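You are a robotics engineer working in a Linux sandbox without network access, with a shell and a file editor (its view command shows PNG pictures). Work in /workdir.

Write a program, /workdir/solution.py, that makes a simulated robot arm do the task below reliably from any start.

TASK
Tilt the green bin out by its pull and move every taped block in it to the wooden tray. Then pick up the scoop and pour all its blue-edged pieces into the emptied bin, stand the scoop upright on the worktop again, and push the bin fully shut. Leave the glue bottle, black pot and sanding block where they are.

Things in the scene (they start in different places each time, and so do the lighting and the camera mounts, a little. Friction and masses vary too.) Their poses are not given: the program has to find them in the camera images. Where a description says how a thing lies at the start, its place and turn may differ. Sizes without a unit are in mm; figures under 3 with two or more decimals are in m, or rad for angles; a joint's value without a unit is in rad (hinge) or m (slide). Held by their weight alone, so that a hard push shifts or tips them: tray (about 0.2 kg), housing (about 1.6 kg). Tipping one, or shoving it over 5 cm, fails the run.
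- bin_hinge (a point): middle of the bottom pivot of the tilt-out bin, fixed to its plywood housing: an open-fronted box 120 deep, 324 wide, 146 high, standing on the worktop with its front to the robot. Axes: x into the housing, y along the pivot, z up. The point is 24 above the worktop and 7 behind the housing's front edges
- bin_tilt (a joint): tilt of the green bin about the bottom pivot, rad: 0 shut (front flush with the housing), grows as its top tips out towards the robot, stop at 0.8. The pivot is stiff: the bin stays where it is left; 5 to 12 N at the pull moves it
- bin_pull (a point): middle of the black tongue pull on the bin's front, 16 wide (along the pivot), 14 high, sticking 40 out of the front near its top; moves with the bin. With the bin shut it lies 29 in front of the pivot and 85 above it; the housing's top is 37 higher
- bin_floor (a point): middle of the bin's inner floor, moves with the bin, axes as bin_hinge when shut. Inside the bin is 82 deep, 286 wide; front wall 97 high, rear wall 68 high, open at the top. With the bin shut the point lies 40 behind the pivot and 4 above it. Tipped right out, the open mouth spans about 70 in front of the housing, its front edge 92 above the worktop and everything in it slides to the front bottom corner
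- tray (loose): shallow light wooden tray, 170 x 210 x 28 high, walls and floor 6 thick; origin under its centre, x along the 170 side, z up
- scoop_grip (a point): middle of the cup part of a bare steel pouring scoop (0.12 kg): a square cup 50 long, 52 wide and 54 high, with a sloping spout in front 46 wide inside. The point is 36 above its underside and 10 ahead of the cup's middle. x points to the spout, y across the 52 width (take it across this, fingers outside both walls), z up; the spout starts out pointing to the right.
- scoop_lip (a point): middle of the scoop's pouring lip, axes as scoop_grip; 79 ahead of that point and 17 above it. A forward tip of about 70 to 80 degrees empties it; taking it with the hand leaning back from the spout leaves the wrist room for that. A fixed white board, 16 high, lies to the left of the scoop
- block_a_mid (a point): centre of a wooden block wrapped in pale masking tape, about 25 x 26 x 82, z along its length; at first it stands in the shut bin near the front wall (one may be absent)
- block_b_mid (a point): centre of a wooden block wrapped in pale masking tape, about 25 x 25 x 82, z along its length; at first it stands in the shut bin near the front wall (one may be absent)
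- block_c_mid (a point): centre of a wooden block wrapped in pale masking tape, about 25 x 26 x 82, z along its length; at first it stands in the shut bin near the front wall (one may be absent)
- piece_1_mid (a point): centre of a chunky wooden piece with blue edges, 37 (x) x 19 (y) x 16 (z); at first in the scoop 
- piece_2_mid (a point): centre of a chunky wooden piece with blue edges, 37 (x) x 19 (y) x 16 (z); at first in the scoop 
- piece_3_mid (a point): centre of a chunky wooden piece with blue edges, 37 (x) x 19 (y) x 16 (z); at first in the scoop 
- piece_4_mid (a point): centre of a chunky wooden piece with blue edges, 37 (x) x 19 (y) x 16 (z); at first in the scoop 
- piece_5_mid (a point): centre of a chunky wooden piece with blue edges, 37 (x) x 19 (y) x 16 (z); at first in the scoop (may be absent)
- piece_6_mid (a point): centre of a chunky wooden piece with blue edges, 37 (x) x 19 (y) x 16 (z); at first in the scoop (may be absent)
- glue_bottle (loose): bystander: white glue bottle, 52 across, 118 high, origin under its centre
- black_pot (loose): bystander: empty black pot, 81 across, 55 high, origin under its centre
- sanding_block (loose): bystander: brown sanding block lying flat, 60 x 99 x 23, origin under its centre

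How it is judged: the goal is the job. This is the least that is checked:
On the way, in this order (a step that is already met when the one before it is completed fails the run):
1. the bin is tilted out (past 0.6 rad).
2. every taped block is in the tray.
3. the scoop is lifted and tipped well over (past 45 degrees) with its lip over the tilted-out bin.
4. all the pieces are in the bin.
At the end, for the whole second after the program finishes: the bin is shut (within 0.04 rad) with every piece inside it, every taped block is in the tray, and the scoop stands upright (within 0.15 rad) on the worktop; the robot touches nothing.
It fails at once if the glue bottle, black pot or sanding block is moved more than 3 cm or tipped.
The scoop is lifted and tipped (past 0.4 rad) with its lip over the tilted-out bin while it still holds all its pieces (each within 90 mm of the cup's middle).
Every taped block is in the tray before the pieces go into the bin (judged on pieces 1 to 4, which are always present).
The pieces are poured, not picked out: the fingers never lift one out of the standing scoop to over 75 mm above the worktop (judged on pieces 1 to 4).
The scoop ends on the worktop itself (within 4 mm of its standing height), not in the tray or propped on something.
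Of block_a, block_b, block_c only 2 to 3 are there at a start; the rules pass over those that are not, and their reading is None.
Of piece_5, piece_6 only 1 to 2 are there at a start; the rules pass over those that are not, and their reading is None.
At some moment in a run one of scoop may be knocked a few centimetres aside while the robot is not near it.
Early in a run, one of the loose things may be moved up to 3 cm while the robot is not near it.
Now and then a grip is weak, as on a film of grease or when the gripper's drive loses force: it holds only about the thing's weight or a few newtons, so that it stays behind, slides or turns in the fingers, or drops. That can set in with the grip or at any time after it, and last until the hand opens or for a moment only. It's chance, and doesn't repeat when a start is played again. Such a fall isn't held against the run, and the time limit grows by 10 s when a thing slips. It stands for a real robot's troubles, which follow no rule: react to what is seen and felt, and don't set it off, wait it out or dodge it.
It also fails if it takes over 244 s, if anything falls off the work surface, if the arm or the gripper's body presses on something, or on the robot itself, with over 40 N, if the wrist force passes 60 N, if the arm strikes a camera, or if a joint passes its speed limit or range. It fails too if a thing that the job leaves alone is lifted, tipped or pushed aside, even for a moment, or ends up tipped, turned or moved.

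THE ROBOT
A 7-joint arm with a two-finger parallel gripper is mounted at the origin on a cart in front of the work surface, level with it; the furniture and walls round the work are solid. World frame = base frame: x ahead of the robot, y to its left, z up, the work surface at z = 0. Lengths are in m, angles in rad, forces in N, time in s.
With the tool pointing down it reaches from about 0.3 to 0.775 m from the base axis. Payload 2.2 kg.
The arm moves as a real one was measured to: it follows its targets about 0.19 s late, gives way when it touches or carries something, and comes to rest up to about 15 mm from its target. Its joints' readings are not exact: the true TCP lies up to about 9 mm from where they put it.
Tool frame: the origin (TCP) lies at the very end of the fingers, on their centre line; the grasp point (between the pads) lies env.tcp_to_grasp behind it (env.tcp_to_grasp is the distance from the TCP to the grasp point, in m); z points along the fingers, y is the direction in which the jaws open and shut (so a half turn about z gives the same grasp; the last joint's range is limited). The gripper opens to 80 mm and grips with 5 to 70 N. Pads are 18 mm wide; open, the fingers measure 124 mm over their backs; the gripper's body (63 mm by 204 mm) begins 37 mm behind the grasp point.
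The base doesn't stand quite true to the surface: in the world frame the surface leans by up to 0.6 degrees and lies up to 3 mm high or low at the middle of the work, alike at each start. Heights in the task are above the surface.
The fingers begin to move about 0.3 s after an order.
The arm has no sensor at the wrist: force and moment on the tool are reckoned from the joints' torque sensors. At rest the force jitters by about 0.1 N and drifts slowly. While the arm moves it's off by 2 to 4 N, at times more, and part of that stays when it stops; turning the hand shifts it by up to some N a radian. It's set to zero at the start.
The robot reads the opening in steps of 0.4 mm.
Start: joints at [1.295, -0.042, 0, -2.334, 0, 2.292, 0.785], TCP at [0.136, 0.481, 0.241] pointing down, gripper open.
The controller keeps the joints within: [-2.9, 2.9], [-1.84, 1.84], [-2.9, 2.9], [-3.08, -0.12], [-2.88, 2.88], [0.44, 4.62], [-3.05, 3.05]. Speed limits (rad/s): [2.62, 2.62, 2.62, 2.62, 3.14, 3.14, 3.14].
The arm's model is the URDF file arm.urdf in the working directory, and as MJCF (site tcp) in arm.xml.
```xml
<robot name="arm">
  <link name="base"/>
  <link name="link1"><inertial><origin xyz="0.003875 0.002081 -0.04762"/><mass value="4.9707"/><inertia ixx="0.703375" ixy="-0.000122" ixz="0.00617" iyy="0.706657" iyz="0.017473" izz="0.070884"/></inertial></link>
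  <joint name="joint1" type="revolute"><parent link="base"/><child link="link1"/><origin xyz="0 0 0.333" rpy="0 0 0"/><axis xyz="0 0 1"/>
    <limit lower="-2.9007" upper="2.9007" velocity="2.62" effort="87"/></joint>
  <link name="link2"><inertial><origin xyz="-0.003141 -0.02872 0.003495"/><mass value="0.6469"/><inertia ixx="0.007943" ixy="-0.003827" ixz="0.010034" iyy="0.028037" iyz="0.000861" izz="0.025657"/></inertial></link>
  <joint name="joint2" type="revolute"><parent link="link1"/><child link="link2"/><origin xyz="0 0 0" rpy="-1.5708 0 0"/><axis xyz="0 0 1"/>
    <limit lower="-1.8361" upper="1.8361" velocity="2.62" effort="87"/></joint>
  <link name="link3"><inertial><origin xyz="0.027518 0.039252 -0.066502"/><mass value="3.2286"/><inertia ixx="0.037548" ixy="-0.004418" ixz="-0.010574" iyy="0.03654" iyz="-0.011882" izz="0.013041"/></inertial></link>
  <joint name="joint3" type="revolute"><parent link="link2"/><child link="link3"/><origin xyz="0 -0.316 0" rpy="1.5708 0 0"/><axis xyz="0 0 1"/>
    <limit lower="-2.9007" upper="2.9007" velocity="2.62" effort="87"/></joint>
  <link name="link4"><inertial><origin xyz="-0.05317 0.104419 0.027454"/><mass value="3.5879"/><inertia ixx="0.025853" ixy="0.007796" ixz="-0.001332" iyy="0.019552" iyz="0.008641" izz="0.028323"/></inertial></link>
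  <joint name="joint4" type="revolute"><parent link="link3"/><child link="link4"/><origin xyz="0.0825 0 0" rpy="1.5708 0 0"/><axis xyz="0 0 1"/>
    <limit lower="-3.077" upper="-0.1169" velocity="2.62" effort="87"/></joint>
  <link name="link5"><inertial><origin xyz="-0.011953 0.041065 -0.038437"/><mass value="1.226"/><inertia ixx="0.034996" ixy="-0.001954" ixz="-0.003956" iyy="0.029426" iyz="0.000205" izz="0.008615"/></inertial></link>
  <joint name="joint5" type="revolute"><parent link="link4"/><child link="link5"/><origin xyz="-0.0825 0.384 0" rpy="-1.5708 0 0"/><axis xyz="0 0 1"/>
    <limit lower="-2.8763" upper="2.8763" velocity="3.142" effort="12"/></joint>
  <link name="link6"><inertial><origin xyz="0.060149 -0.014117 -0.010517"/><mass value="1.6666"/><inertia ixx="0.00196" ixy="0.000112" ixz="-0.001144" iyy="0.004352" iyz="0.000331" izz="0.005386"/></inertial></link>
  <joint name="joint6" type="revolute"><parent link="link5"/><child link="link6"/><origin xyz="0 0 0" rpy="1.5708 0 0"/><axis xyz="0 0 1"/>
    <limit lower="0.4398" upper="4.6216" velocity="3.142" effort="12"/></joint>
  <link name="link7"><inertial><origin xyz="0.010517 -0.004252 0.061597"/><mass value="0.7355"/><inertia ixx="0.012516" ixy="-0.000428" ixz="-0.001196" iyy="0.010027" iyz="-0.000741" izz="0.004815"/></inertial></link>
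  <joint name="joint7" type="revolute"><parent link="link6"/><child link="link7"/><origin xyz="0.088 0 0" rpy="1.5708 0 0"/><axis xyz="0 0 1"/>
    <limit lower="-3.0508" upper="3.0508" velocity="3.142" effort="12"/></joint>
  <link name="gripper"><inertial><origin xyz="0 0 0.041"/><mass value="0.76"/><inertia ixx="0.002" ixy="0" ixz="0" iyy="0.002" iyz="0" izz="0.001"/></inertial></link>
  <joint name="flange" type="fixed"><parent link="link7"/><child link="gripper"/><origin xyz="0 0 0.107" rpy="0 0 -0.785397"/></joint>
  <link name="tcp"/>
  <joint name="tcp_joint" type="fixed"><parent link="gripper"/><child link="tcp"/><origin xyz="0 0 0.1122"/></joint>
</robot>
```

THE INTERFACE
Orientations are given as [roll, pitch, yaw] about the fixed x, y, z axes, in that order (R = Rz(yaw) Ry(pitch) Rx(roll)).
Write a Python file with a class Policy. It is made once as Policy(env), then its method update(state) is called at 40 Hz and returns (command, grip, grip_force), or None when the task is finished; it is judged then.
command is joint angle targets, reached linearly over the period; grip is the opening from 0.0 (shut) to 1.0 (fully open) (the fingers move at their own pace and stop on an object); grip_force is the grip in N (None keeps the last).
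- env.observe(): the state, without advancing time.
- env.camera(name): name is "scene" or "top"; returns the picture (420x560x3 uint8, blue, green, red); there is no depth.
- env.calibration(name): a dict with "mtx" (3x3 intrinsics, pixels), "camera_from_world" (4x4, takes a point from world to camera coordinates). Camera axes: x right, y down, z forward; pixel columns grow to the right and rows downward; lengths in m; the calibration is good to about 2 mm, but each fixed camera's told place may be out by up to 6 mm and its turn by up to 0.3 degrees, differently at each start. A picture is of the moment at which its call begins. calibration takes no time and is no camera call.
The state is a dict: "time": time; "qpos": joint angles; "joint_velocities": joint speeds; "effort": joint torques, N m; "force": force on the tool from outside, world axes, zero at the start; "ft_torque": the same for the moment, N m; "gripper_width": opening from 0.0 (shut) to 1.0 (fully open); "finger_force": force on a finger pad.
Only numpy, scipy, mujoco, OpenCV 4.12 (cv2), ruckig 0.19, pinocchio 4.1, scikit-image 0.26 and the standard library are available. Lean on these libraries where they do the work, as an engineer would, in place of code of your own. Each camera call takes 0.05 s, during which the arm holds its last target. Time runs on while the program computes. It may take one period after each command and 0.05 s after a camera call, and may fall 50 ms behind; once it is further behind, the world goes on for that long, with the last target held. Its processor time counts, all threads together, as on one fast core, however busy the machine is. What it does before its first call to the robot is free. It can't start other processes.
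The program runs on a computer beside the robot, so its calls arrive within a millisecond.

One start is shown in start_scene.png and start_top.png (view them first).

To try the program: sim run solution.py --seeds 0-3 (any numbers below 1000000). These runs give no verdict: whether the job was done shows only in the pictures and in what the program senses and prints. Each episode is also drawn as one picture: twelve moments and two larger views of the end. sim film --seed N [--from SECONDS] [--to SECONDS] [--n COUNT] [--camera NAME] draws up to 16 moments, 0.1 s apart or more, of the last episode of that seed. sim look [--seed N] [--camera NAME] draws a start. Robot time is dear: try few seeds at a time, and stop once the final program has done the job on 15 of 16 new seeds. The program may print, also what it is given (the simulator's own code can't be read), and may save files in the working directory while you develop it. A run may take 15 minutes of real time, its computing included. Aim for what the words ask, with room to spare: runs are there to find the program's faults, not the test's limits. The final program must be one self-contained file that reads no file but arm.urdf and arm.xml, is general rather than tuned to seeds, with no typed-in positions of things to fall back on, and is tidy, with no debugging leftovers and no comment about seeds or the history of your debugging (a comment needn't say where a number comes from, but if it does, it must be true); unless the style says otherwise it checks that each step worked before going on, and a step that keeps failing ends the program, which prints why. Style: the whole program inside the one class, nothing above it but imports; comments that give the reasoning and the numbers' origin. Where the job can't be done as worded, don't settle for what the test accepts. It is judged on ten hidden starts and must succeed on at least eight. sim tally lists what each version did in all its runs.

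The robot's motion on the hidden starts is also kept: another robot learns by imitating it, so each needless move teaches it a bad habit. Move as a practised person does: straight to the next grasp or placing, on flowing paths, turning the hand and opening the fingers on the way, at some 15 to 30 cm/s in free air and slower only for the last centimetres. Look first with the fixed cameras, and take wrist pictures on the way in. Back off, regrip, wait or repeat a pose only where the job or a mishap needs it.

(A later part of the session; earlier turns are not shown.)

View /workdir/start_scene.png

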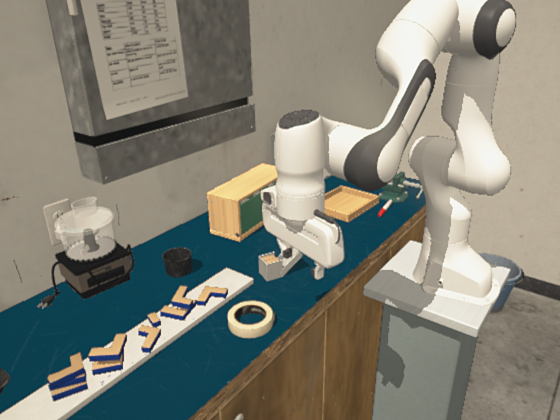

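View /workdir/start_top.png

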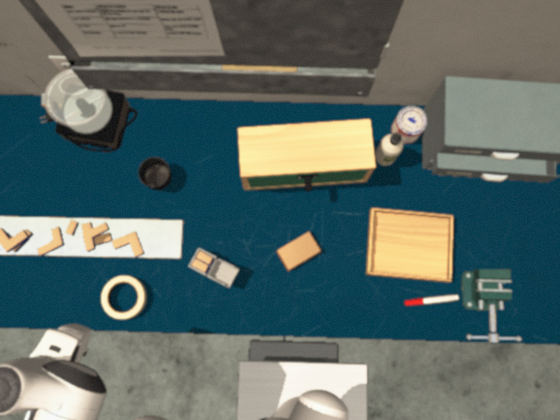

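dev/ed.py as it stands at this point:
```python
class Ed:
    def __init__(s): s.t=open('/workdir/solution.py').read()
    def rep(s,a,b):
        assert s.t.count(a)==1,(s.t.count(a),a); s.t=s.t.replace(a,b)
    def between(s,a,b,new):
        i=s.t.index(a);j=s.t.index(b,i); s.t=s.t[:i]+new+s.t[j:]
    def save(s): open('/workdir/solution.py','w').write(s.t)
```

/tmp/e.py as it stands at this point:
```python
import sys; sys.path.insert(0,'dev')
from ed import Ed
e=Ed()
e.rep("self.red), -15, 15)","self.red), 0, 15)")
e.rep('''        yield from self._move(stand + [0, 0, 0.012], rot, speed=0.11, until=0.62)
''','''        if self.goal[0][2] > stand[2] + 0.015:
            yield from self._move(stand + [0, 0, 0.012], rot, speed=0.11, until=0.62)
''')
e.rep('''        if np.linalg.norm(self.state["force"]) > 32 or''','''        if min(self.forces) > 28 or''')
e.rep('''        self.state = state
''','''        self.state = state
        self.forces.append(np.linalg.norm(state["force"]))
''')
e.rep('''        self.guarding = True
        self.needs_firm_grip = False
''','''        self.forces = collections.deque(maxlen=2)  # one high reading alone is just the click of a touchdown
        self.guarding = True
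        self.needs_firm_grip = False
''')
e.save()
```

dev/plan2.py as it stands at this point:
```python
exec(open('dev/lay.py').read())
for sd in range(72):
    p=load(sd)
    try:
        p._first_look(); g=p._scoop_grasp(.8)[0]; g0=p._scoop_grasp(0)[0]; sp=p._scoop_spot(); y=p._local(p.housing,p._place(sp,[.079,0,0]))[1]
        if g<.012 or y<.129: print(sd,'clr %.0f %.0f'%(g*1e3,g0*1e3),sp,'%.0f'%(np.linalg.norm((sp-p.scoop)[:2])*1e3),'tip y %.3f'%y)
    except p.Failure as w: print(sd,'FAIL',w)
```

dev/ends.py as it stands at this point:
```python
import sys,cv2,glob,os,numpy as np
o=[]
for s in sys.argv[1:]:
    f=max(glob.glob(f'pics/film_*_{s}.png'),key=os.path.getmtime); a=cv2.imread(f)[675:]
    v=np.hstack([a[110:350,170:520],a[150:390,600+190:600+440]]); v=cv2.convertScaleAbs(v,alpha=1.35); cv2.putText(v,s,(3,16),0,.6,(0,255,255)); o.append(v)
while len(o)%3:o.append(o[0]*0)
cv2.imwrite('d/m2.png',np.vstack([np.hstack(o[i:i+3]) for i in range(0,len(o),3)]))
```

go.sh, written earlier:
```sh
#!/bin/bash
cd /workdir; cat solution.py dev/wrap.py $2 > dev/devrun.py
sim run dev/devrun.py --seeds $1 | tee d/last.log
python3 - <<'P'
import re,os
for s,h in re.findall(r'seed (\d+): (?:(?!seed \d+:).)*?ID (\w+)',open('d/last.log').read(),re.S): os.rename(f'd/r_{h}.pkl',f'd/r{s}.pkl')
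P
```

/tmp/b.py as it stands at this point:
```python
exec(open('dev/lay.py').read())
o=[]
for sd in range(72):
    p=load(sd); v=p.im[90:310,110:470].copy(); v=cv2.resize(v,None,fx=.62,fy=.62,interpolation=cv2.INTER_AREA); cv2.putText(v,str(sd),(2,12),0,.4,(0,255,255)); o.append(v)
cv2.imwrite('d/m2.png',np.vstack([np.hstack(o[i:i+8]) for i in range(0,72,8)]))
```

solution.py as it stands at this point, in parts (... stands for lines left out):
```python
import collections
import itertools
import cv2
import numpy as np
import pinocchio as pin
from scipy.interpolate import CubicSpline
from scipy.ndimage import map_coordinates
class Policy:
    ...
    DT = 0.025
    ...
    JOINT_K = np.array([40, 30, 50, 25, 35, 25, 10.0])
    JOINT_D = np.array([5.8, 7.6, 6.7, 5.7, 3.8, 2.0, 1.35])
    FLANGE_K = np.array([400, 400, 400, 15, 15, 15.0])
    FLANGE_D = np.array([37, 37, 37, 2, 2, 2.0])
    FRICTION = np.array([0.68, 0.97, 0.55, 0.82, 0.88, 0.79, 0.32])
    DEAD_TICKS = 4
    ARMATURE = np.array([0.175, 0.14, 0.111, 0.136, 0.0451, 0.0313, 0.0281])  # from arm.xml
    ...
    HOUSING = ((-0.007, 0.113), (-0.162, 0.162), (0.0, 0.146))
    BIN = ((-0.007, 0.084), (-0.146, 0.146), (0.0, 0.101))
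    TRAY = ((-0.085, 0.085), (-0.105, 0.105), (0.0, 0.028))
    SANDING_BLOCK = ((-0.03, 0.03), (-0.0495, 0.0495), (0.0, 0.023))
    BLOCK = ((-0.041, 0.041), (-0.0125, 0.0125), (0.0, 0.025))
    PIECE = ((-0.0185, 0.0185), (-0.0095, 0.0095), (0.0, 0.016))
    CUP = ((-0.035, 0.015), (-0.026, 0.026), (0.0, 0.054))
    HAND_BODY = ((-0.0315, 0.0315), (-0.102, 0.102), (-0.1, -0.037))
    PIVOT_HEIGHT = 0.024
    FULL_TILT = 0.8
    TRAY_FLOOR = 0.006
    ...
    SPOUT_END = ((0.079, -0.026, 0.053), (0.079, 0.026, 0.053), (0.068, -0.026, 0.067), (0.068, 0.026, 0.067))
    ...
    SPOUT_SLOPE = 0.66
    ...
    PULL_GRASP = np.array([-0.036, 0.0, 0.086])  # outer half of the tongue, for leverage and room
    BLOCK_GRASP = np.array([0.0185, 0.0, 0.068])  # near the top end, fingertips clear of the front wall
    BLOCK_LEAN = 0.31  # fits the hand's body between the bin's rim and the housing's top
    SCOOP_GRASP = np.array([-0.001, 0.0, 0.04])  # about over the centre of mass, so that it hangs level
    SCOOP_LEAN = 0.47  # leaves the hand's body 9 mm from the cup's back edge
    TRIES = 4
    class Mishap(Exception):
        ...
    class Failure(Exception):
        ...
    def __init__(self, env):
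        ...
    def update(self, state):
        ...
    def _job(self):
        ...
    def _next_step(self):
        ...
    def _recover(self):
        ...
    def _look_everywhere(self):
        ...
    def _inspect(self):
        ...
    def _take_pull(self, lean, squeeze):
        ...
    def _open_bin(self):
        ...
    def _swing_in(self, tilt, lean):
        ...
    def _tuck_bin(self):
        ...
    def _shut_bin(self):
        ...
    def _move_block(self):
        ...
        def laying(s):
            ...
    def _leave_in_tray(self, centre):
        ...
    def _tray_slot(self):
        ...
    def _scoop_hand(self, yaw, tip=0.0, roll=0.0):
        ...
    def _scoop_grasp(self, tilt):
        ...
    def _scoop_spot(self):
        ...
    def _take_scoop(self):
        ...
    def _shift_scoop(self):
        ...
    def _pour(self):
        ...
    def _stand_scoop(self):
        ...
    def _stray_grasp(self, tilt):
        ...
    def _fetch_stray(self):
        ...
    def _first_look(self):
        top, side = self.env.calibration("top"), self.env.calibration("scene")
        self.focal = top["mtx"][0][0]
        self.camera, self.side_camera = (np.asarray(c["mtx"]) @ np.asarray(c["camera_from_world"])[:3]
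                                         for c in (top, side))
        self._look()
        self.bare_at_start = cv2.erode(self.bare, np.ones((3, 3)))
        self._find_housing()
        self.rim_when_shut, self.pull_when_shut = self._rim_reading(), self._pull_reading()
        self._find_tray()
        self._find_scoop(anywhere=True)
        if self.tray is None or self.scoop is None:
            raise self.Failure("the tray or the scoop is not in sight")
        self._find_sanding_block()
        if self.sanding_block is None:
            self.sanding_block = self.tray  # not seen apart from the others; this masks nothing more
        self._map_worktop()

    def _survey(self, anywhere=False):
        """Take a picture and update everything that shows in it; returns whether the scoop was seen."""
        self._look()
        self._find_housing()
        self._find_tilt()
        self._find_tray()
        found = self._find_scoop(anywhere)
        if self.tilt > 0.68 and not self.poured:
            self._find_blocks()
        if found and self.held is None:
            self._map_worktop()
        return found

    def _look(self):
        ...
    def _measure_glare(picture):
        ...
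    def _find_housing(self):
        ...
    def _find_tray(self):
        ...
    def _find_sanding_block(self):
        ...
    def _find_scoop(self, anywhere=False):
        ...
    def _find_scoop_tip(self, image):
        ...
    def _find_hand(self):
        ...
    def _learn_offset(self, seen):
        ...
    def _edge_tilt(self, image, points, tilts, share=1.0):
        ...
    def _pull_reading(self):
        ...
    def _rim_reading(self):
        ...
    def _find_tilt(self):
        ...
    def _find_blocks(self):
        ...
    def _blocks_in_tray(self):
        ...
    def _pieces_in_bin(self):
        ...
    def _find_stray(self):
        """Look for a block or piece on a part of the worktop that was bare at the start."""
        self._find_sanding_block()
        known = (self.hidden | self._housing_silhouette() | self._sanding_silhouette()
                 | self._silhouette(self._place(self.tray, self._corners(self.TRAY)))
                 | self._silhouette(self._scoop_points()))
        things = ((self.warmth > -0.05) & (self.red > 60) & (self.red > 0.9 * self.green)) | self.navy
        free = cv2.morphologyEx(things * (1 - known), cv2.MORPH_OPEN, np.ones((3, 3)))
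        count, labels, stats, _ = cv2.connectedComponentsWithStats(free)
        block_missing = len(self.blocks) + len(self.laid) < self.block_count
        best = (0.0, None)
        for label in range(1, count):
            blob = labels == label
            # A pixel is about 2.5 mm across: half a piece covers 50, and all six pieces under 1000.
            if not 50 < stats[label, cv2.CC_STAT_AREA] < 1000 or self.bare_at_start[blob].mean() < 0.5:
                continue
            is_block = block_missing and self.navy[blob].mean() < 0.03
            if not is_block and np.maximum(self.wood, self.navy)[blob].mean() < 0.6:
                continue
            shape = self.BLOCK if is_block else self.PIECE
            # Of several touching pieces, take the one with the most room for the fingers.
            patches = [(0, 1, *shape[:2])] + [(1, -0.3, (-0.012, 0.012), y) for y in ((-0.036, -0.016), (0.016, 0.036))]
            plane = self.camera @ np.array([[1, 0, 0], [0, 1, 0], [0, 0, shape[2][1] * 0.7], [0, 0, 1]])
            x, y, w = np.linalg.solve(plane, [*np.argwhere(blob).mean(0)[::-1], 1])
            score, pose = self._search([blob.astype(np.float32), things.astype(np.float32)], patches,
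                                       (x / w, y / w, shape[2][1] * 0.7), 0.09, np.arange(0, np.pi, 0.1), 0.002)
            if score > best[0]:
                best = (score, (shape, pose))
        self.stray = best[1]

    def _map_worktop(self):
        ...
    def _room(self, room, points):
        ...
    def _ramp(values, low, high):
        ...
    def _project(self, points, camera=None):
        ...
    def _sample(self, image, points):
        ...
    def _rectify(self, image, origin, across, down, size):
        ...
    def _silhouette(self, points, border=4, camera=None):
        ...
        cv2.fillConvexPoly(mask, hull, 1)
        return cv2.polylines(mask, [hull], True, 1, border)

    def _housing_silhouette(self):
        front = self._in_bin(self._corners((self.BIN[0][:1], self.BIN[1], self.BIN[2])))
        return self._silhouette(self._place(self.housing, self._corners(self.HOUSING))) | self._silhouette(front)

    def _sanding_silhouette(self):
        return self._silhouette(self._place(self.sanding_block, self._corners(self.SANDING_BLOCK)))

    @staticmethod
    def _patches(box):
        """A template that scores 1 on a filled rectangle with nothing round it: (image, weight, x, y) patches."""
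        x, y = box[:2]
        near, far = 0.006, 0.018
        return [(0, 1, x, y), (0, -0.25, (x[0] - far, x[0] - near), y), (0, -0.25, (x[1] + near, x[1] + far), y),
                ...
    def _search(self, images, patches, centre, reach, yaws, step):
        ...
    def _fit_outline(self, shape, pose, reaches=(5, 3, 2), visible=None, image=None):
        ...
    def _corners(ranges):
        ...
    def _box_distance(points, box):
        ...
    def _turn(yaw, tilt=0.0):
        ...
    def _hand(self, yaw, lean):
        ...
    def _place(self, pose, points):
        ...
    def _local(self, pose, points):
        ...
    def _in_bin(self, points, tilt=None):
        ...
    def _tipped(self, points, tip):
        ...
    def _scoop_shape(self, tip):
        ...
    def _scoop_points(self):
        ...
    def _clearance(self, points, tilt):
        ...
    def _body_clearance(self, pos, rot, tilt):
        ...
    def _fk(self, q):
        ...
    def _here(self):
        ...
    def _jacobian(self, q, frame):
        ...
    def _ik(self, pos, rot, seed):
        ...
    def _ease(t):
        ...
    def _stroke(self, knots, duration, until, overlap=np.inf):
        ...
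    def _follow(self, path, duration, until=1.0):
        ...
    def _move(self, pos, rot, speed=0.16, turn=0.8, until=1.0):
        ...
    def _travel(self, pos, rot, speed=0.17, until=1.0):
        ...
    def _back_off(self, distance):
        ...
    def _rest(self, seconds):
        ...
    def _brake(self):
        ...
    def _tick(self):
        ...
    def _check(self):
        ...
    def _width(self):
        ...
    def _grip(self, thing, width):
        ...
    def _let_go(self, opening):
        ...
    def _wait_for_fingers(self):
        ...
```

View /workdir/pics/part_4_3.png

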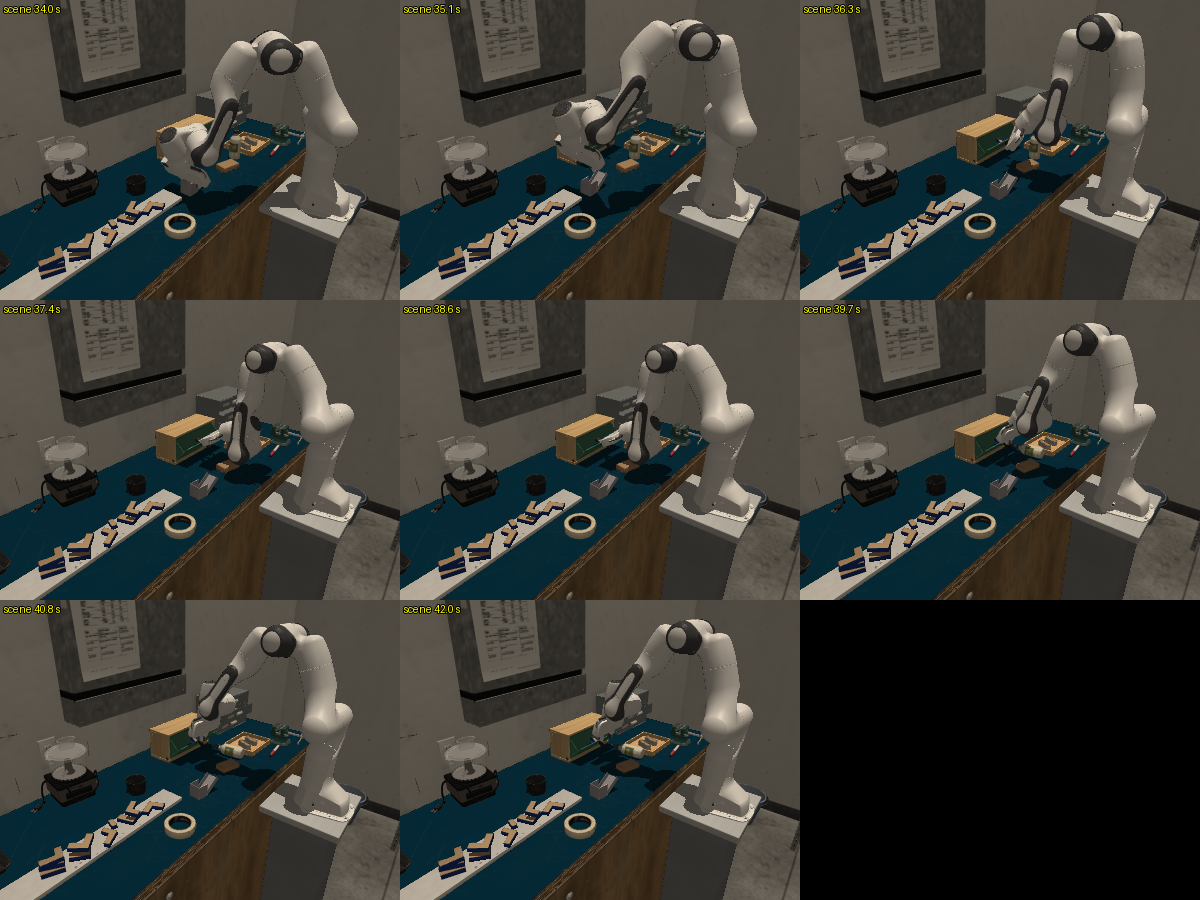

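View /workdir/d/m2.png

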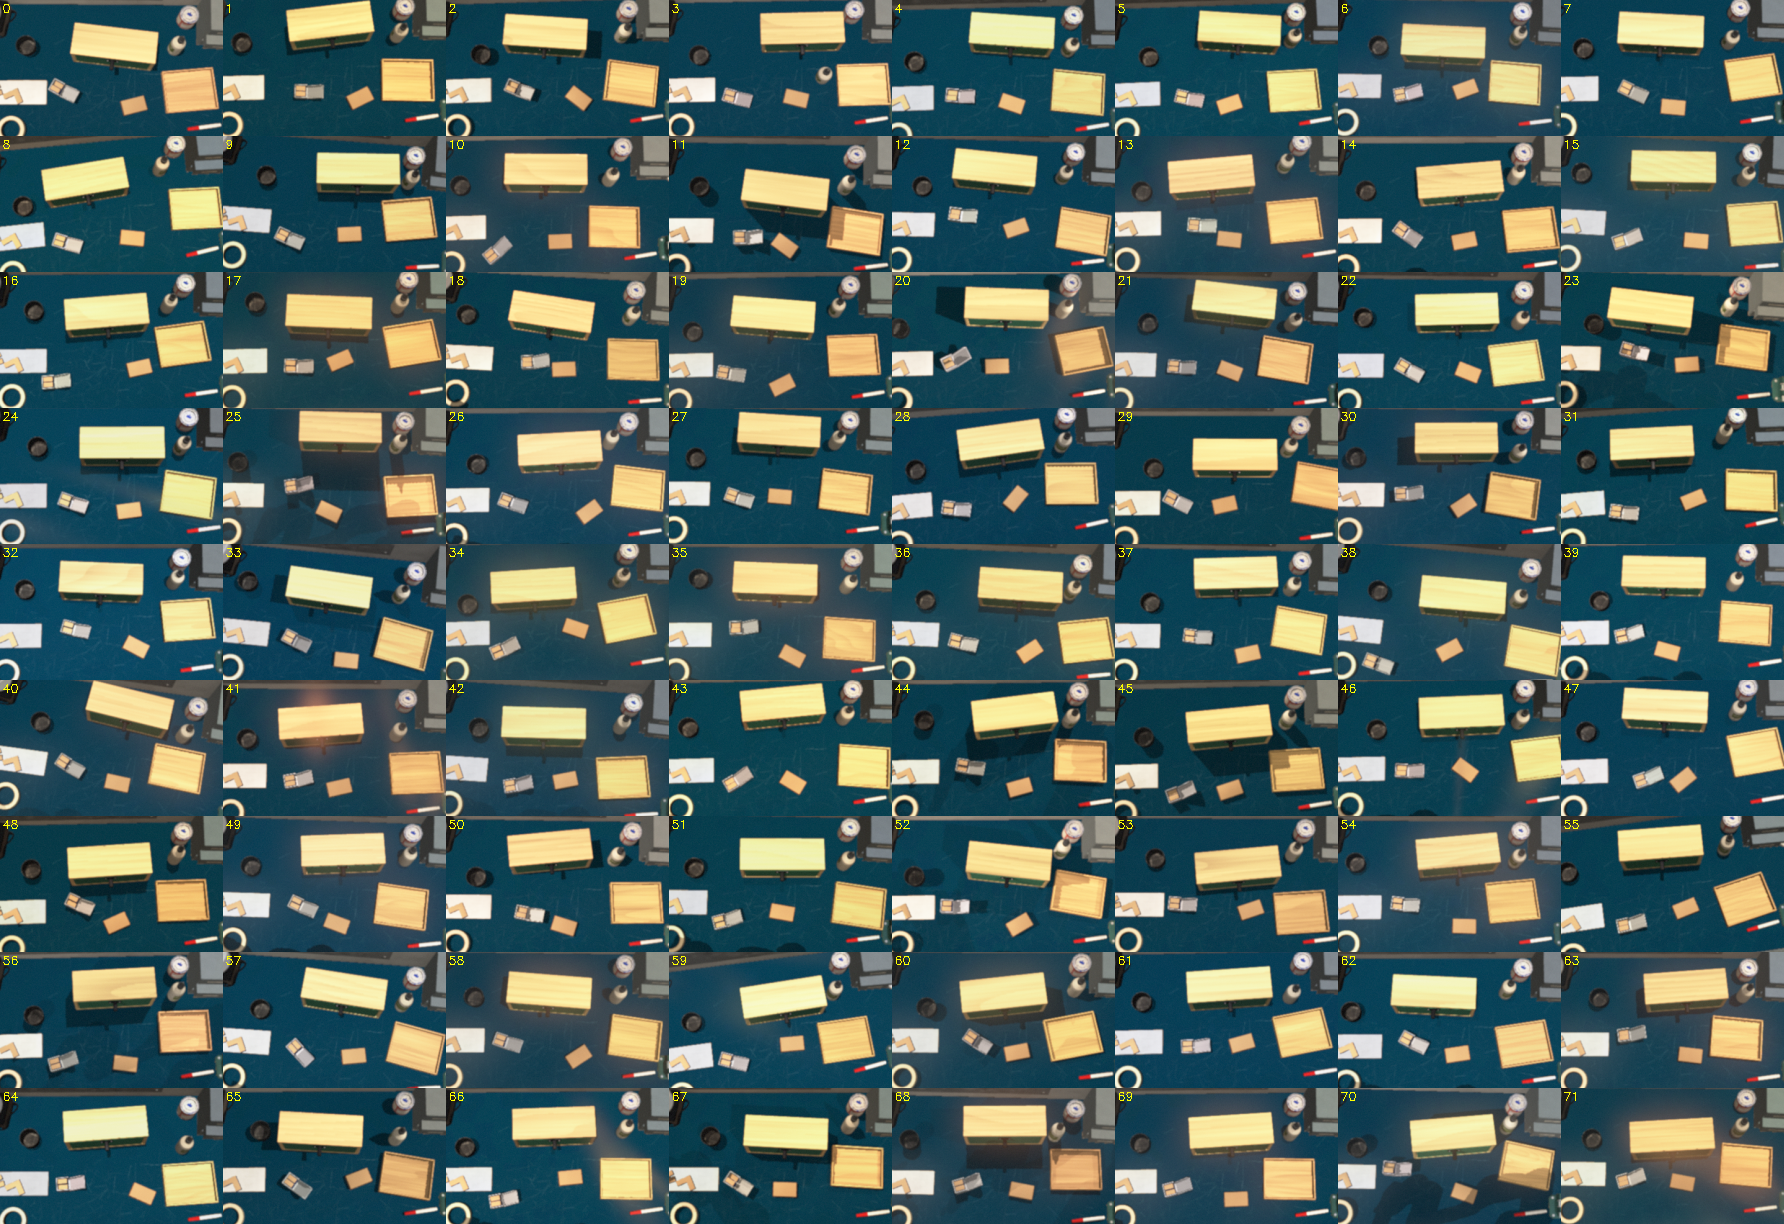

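```bash
cd /workdir && cat > /tmp/b.py <<'E'
exec(open('dev/lay.py').read())
d=pickle.load(open('d/r3.pkl','rb')); o=[]
for q in [q for q in d['pics'] if q['cam']=='top']:
    v=cv2.resize(q['im'][140:280,270:430],None,fx=2.5,fy=2.5,interpolation=cv2.INTER_CUBIC); cv2.putText(v,'%.1f'%q['t'],(3,14),0,.5,(0,255,255)); o.append(v)
o=o[:16]
cv2.imwrite('d/m.png',np.vstack([np.hstack(o[i:i+4]) for i in range(0,16,4)]))
for sd in range(72):
    p=load(sd); p._first_look()
    z=p._place(p.housing,p._corners((np.arange(-.26,-.089,.01),np.arange(-.14,.101,.01),[0])))
    m=(p._room(p.room,z)==0)&(p._room(p.room_round_tray,z)==0)
    if m.any(): l=p._local(p.housing,z[m]); print(sd,m.sum(),l.min(0),l.max(0))
E
python3 /tmp/b.py; grep -c geom arm.xml; grep -n "geom" arm.xml | head -20
```

View /workdir/d/m.png

```text
3 40 [-0.15 -0.13  0.  ] [-0.09 -0.06  0.  ]
0
```

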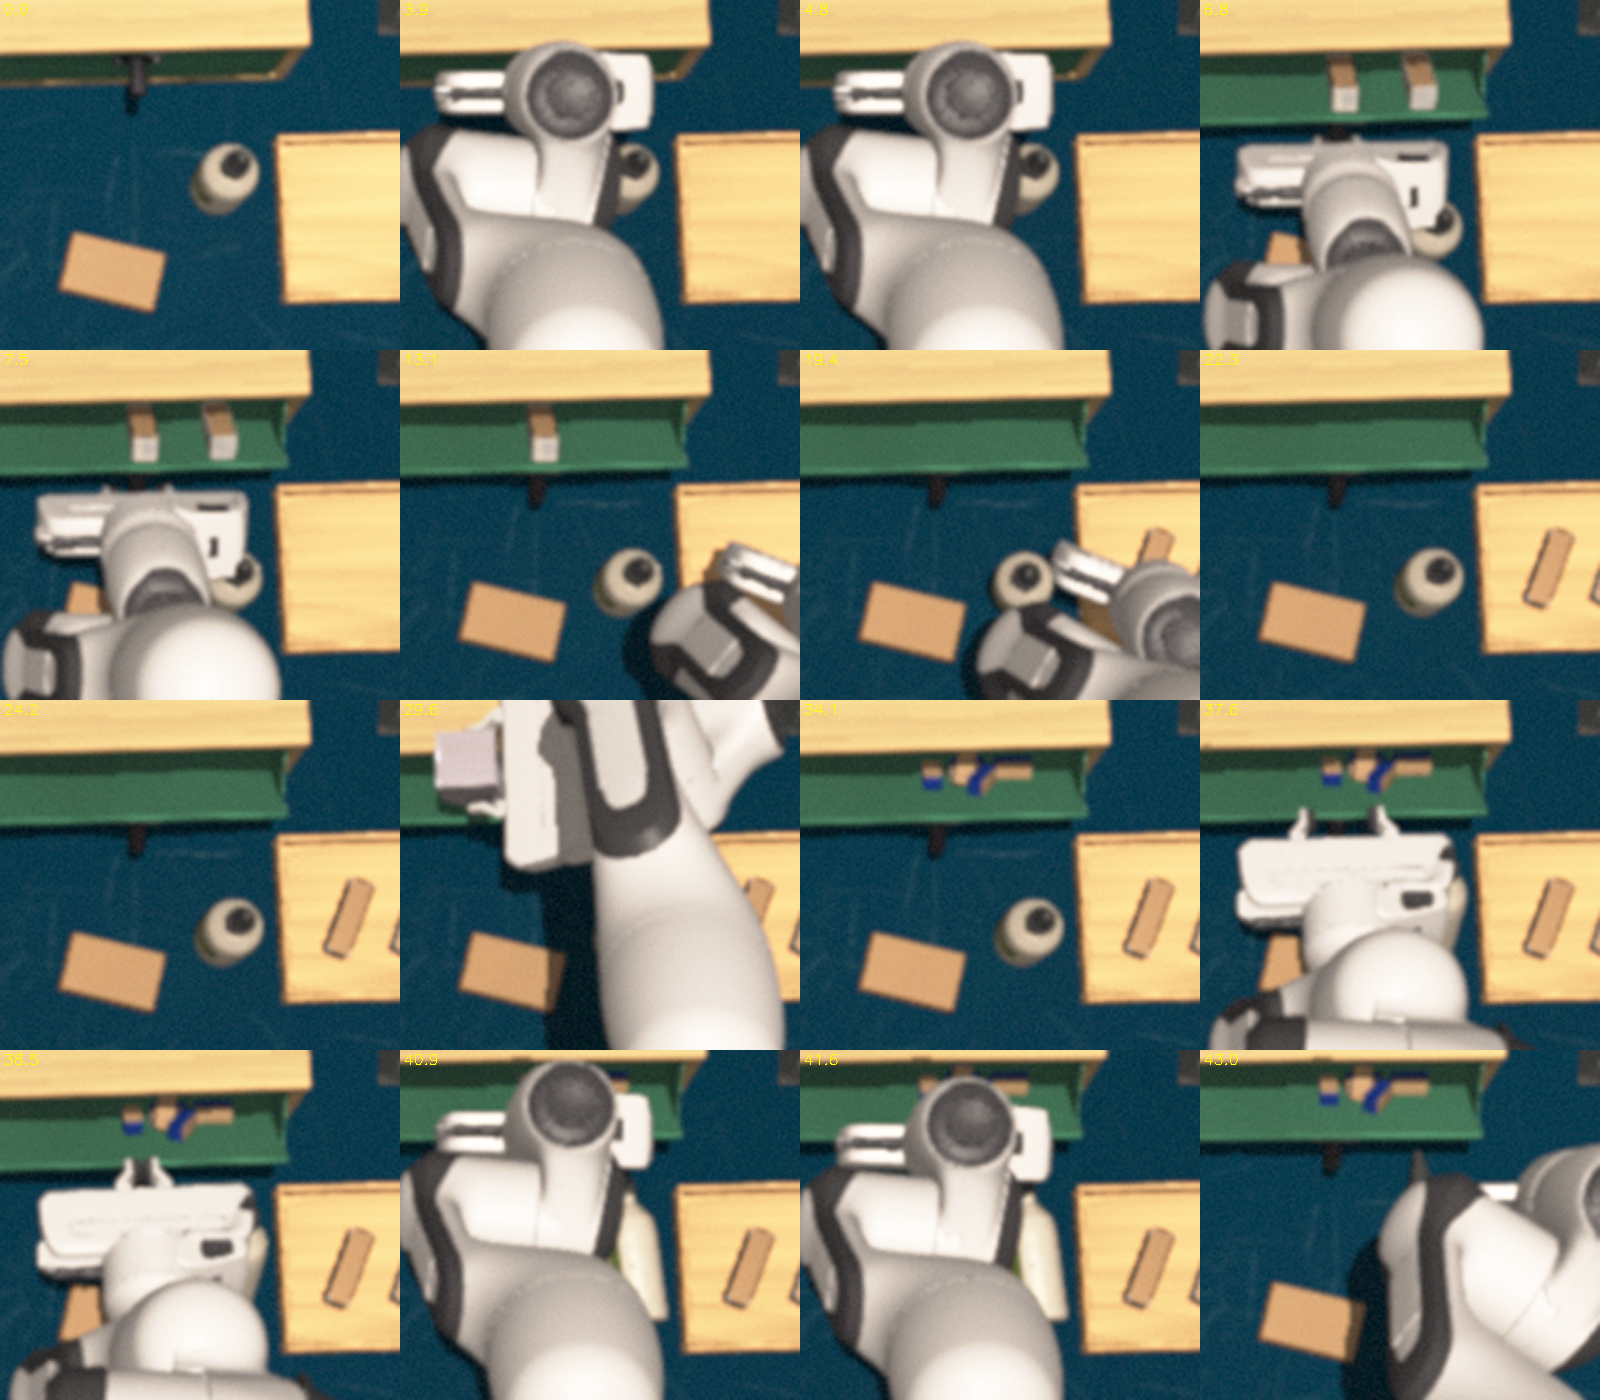

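```bash
cd /workdir && cat > /tmp/e.py <<'E'
import sys; sys.path.insert(0,'dev')
from ed import Ed
e=Ed()
e.between('''        self._find_sanding_block()
        if self.sanding_block is None:''','    def _survey','''        self._find_sanding_block()
        self._map_worktop()
        # The hand comes down over this strip with the pull. Only the scoop, tray or sanding block may be on it.
        strip = self._place(self.housing, self._corners((np.arange(-16, -8), np.arange(-8, 9), [0])) * 0.01)
        taken = np.maximum(self._room(self.room, strip), self._room(self.room_round_tray, strip)) == 0
        if self.sanding_block is not None and taken.sum() > 6:
            raise self.Failure("something that must be left alone stands where the hand has to pull the bin out")

''')
e.rep('''    def _sanding_silhouette(self):
''','''    def _sanding_silhouette(self):
        if self.sanding_block is None:
            return np.zeros_like(self.bare)
''')
e.save()
E
python3 /tmp/e.py; python3 dev/plan2.py | grep FAIL
cat dev/inj.py > /tmp/x.py; cat >> /tmp/x.py <<'E'
PLAN=[('block',1,0.0,'drop'),('scoop',2,0.15,'drop')]
_B3=Policy
class Policy(_B3):
    def _next_step(s):
        r=super()._next_step()
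        if r and r.__name__=='_pour' and not hasattr(s,'tk'): s.tk=1; s._note('FORCE tuck'); return s._tuck_bin
        if getattr(s,'tk',0)==1: s.tk=2; s._note('FORCE shift'); return s._shift_scoop
        return r
    def _stand_scoop(s):
        if s.poured and not hasattr(s,'tp'):
            s.tp=1; base=s._scoop_hand
            s._scoop_hand=lambda yaw,tip=0.,roll=0.: base(yaw,.55,roll)
            yield from super()._stand_scoop(); del s._scoop_hand
        else: yield from super()._stand_scoop()
E
dev/go.sh 19,20 /tmp/x.py | grep -v drawn; for s in 19 20; do python3 dev/an.py $s | cut -c1-170; cp d/m.png d/m_$s.png; done; python3 dev/ends.py 19 20 15
```

View /workdir/d/m2.png

```text
3 FAIL something that must be left alone stands where the hand has to pull the bin out
seed 19: ran (62.22 s, 0.22 s of it while the program computed)
  peaks (forces smoothed over 0.04 s; joint_speed as a share of its limit): {'wrist_N': 10.72, 'joint_speed': 0.58}
  printed:
    10.3 s, move block: the block slipped out of the fingers.
    53.2 s, pour: the grip has gone weak.
    53.8 s, stand scoop: the scoop slipped out of the fingers.
    Stopped: the scoop is not standing anywhere on the worktop.
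    ID 4a78d1
seed 20: ran (91.45 s, 0.2 s of it while the program computed)
  peaks (forces smoothed over 0.04 s; joint_speed as a share of its limit): {'wrist_N': 8.96, 'joint_speed': 0.51}
  printed:
    10.5 s, move block: the block slipped out of the fingers.
    54.2 s, pour: the grip has gone weak.
    54.9 s, stand scoop: the scoop slipped out of the fingers.
    Done: blocks in the tray, pieces in the shut bin, scoop upright.
    ID 72cdd1
2 run
0.00 STEP _open_bin
3.59   hand [ 1.7 -6.4  0. ]
4.57   grip pull 15.700 25 [-0.5 -0.8  1.1]
4.57   offset [ 1.5 -8.1  0. ]
6.54   survey H [ 0.575  0.075 -0.111] tilt 0.794 T [ 0.48  -0.262  0.016] S [ 0.413  0.266 -1.781] 0.000 True loaded True B [-0.002  0.074]
7.32 STEP _move_block
9.27   grip block 25.500 12 [-0.1  0.1  0.5]
9.27   INJECT block 0.000 drop
12.57   survey H [ 0.575  0.075 -0.111] tilt 0.791 T [ 0.48  -0.262  0.016] S [ 0.434  0.275 -1.459] 0.000 True loaded True B [-0.     0.074]
12.57 STEP _move_block
14.49   grip block 25.200 12 [ 0.2 -0.  -0. ]
18.27   survey H [ 0.575  0.075 -0.111] tilt 0.789 T [ 0.48  -0.262  0.016] S [ 0.434  0.275 -1.454] 0.000 True loaded True B [0.074]
18.89 STEP _move_block
22.22   grip block 25.500 12 [ 0.2 -1.   0.7]
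26.12   survey H [ 0.575  0.075 -0.111] tilt 0.789 T [ 0.48  -0.262  0.016] S [ 0.434  0.275 -1.457] 0.000 True loaded True B []
26.89 STEP _pour
26.89 FORCE tuck
29.84   grip pull 15.300 70 [-0.2 -0.2  0.4]
31.82   survey H [ 0.581  0.074 -0.111] tilt 0.320 T [ 0.48  -0.262  0.016] S [ 0.434  0.275 -1.457] 0.000 False loaded True B []
32.64 STEP _open_bin
32.64 FORCE shift
35.52   grip scoop 51.800 40 [-0.6  0.4  1.2]
35.87 STEP _stand_scoop
37.57   survey H [ 0.581  0.074 -0.112] tilt 0.317 T [ 0.48  -0.262  0.016] S [ 0.344  0.315 -1.682] 0.000 False loaded True B []
38.27 STEP _open_bin
46.67   grip pull 15.700 25 [-0.7  1.4  1.1]
46.67   offset [ 1.6 -7.3  0. ]
48.64   survey H [ 0.581  0.074 -0.114] tilt 0.767 T [ 0.48  -0.262  0.017] S [ 0.346  0.316 -1.664] 0.000 True loaded True B []
49.42 STEP _pour
52.69   grip scoop 51.800 40 [-0.1 -0.3  1. ]
52.69   INJECT scoop 0.150 drop
53.69 STEP _stand_scoop
56.02   survey H [ 0.581  0.074 -0.114] tilt 0.763 T [ 0.48  -0.262  0.016] S [ 0.347  0.315 -1.676] 0.000 False loaded True B []
60.62   survey H [ 0.581  0.074 -0.114] tilt 0.767 T [ 0.48  -0.262  0.016] S [ 0.347  0.315 -1.676] 0.000 False loaded True B []
gaps [(np.float64(0.0), np.float64(0.14)), (np.float64(12.6), np.float64(0.12)), (np.float64(18.3), np.float64(0.12)), (np.float64(26.1), np.float64(0.12)), (np.float64(4
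0.00 STEP _open_bin
4.02   hand [3.8 2.2 0. ]
4.99   grip pull 15.700 25 [-1.3  1.2  0.9]
4.99   offset [4. 5. 0.]
6.94   survey H [ 0.603  0.007 -0.048] tilt 0.785 T [ 0.486 -0.344  0.169] S [ 0.448  0.233 -1.137] 0.000 True loaded True B [-0.081  0.     0.079]
7.72 STEP _move_block
9.54   grip block 25.200 12 [-0.3  0.1  0.2]
9.54   INJECT block 0.000 drop
12.84   survey H [ 0.603  0.007 -0.048] tilt 0.757 T [ 0.485 -0.34   0.17 ] S [ 0.448  0.233 -1.132] 0.000 True loaded True B [-0.078  0.     0.08 ]
12.84 STEP _move_block
14.72   grip block 25.500 12 [0.1 0.1 0.1]
18.22   survey H [ 0.603  0.007 -0.049] tilt 0.763 T [ 0.485 -0.341  0.174] S [ 0.45   0.233 -1.137] 0.000 True loaded True B [0.    0.079]
18.84 STEP _move_block
21.97   grip block 25.500 12 [ 0.2 -1.5  0.5]
25.62   survey H [ 0.603  0.007 -0.049] tilt 0.779 T [ 0.485 -0.344  0.169] S [ 0.449  0.234 -1.142] 0.000 True loaded True B [0.079]
26.24 STEP _move_block
29.54   grip block 25.200 12 [ 0.  -1.   0.5]
33.37   survey H [ 0.603  0.007 -0.048] tilt 0.771 T [ 0.485 -0.343  0.17 ] S [ 0.449  0.233 -1.14 ] 0.000 True loaded True B []
33.99 STEP _pour
33.99 FORCE tuck
36.87   grip pull 15.300 70 [-0.2 -0.1  0.5]
38.82   survey H [ 0.611  0.007 -0.051] tilt 0.312 T [ 0.485 -0.344  0.169] S [ 0.448  0.234 -1.147] 0.000 True loaded True B []
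39.64 STEP _open_bin
39.64 FORCE shift
42.72   grip scoop 51.400 40 [-0.6 -0.1  1.2]
43.07 STEP _stand_scoop
44.34   survey H [ 0.61   0.007 -0.05 ] tilt 0.311 T [ 0.485 -0.343  0.171] S [ 0.448  0.233 -1.622] 0.000 False loaded True B []
45.04 STEP _open_bin
47.79   grip pull 15.700 25 [-0.3  1.4  0.3]
47.79   offset [4. 6. 0.]
49.74   survey H [ 0.61   0.007 -0.052] tilt 0.753 T [ 0.485 -0.344  0.17 ] S [ 0.446  0.234 -1.645] 0.000 True loaded True B []
50.52 STEP _pour
53.77   grip scoop 51.400 40 [-0.3 -0.1  1.1]
53.77   INJECT scoop 0.150 drop
54.77 STEP _stand_scoop
57.12   survey H [ 0.61   0.007 -0.052] tilt 0.752 T [ 0.485 -0.343  0.17 ] S [ 0.44   0.254 -1.733] 0.000 True loaded True B []
61.54   survey H [ 0.61   0.007 -0.052] tilt 0.752 T [ 0.485 -0.343  0.17 ] S [ 0.44   0.255 -1.732] 0.000 True loaded True B []
61.54   stray None
61.54 STEP _pour
67.02   grip scoop 51.400 40 [-0.4 -0.4  1.3]
71.77 STEP _stand_scoop
74.87   survey H [ 0.61   0.007 -0.051] tilt 0.752 T [ 0.485 -0.343  0.17 ] S [ 0.44   0.245 -1.622] 0.000 False loaded False B []
75.14   stray None
75.57 STEP _shut_bin
78.39   grip pull 15.300 70 [-0.   0.6  0.3]
80.67   survey H [ 0.614  0.008 -0.059] tilt 0.041 T [ 0.485 -0.344  0.169] S [ 0.441  0.264 -1.638] 0.660 True loaded False B []
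81.49 STEP _shift_scoop
84.72   grip scoop 51.400 40 [ 0.7 -0.2  1.1]
85.39 STEP _stand_scoop
86.67   survey H [ 0.613  0.007 -0.058] tilt -0.008 T [ 0.485 -0.343  0.17 ] S [ 0.441  0.264 -1.638] 0.000 False loaded False B []
87.37 STEP _inspect
89.84   survey H [ 0.613  0.007 -0.058] tilt -0.003 T [ 0.485 -0.344  0.17 ] S [ 0.437  0.266 -1.653] 0.000 True loaded False B []
89.84 STEP None
gaps [(np.float64(0.0), np.float64(0.17)), (np.float64(49.7), np.float64(0.12)), (np.float64(57.1), np.float64(0.12)), (np.float64(78.4), np.float64(0.12))]
```

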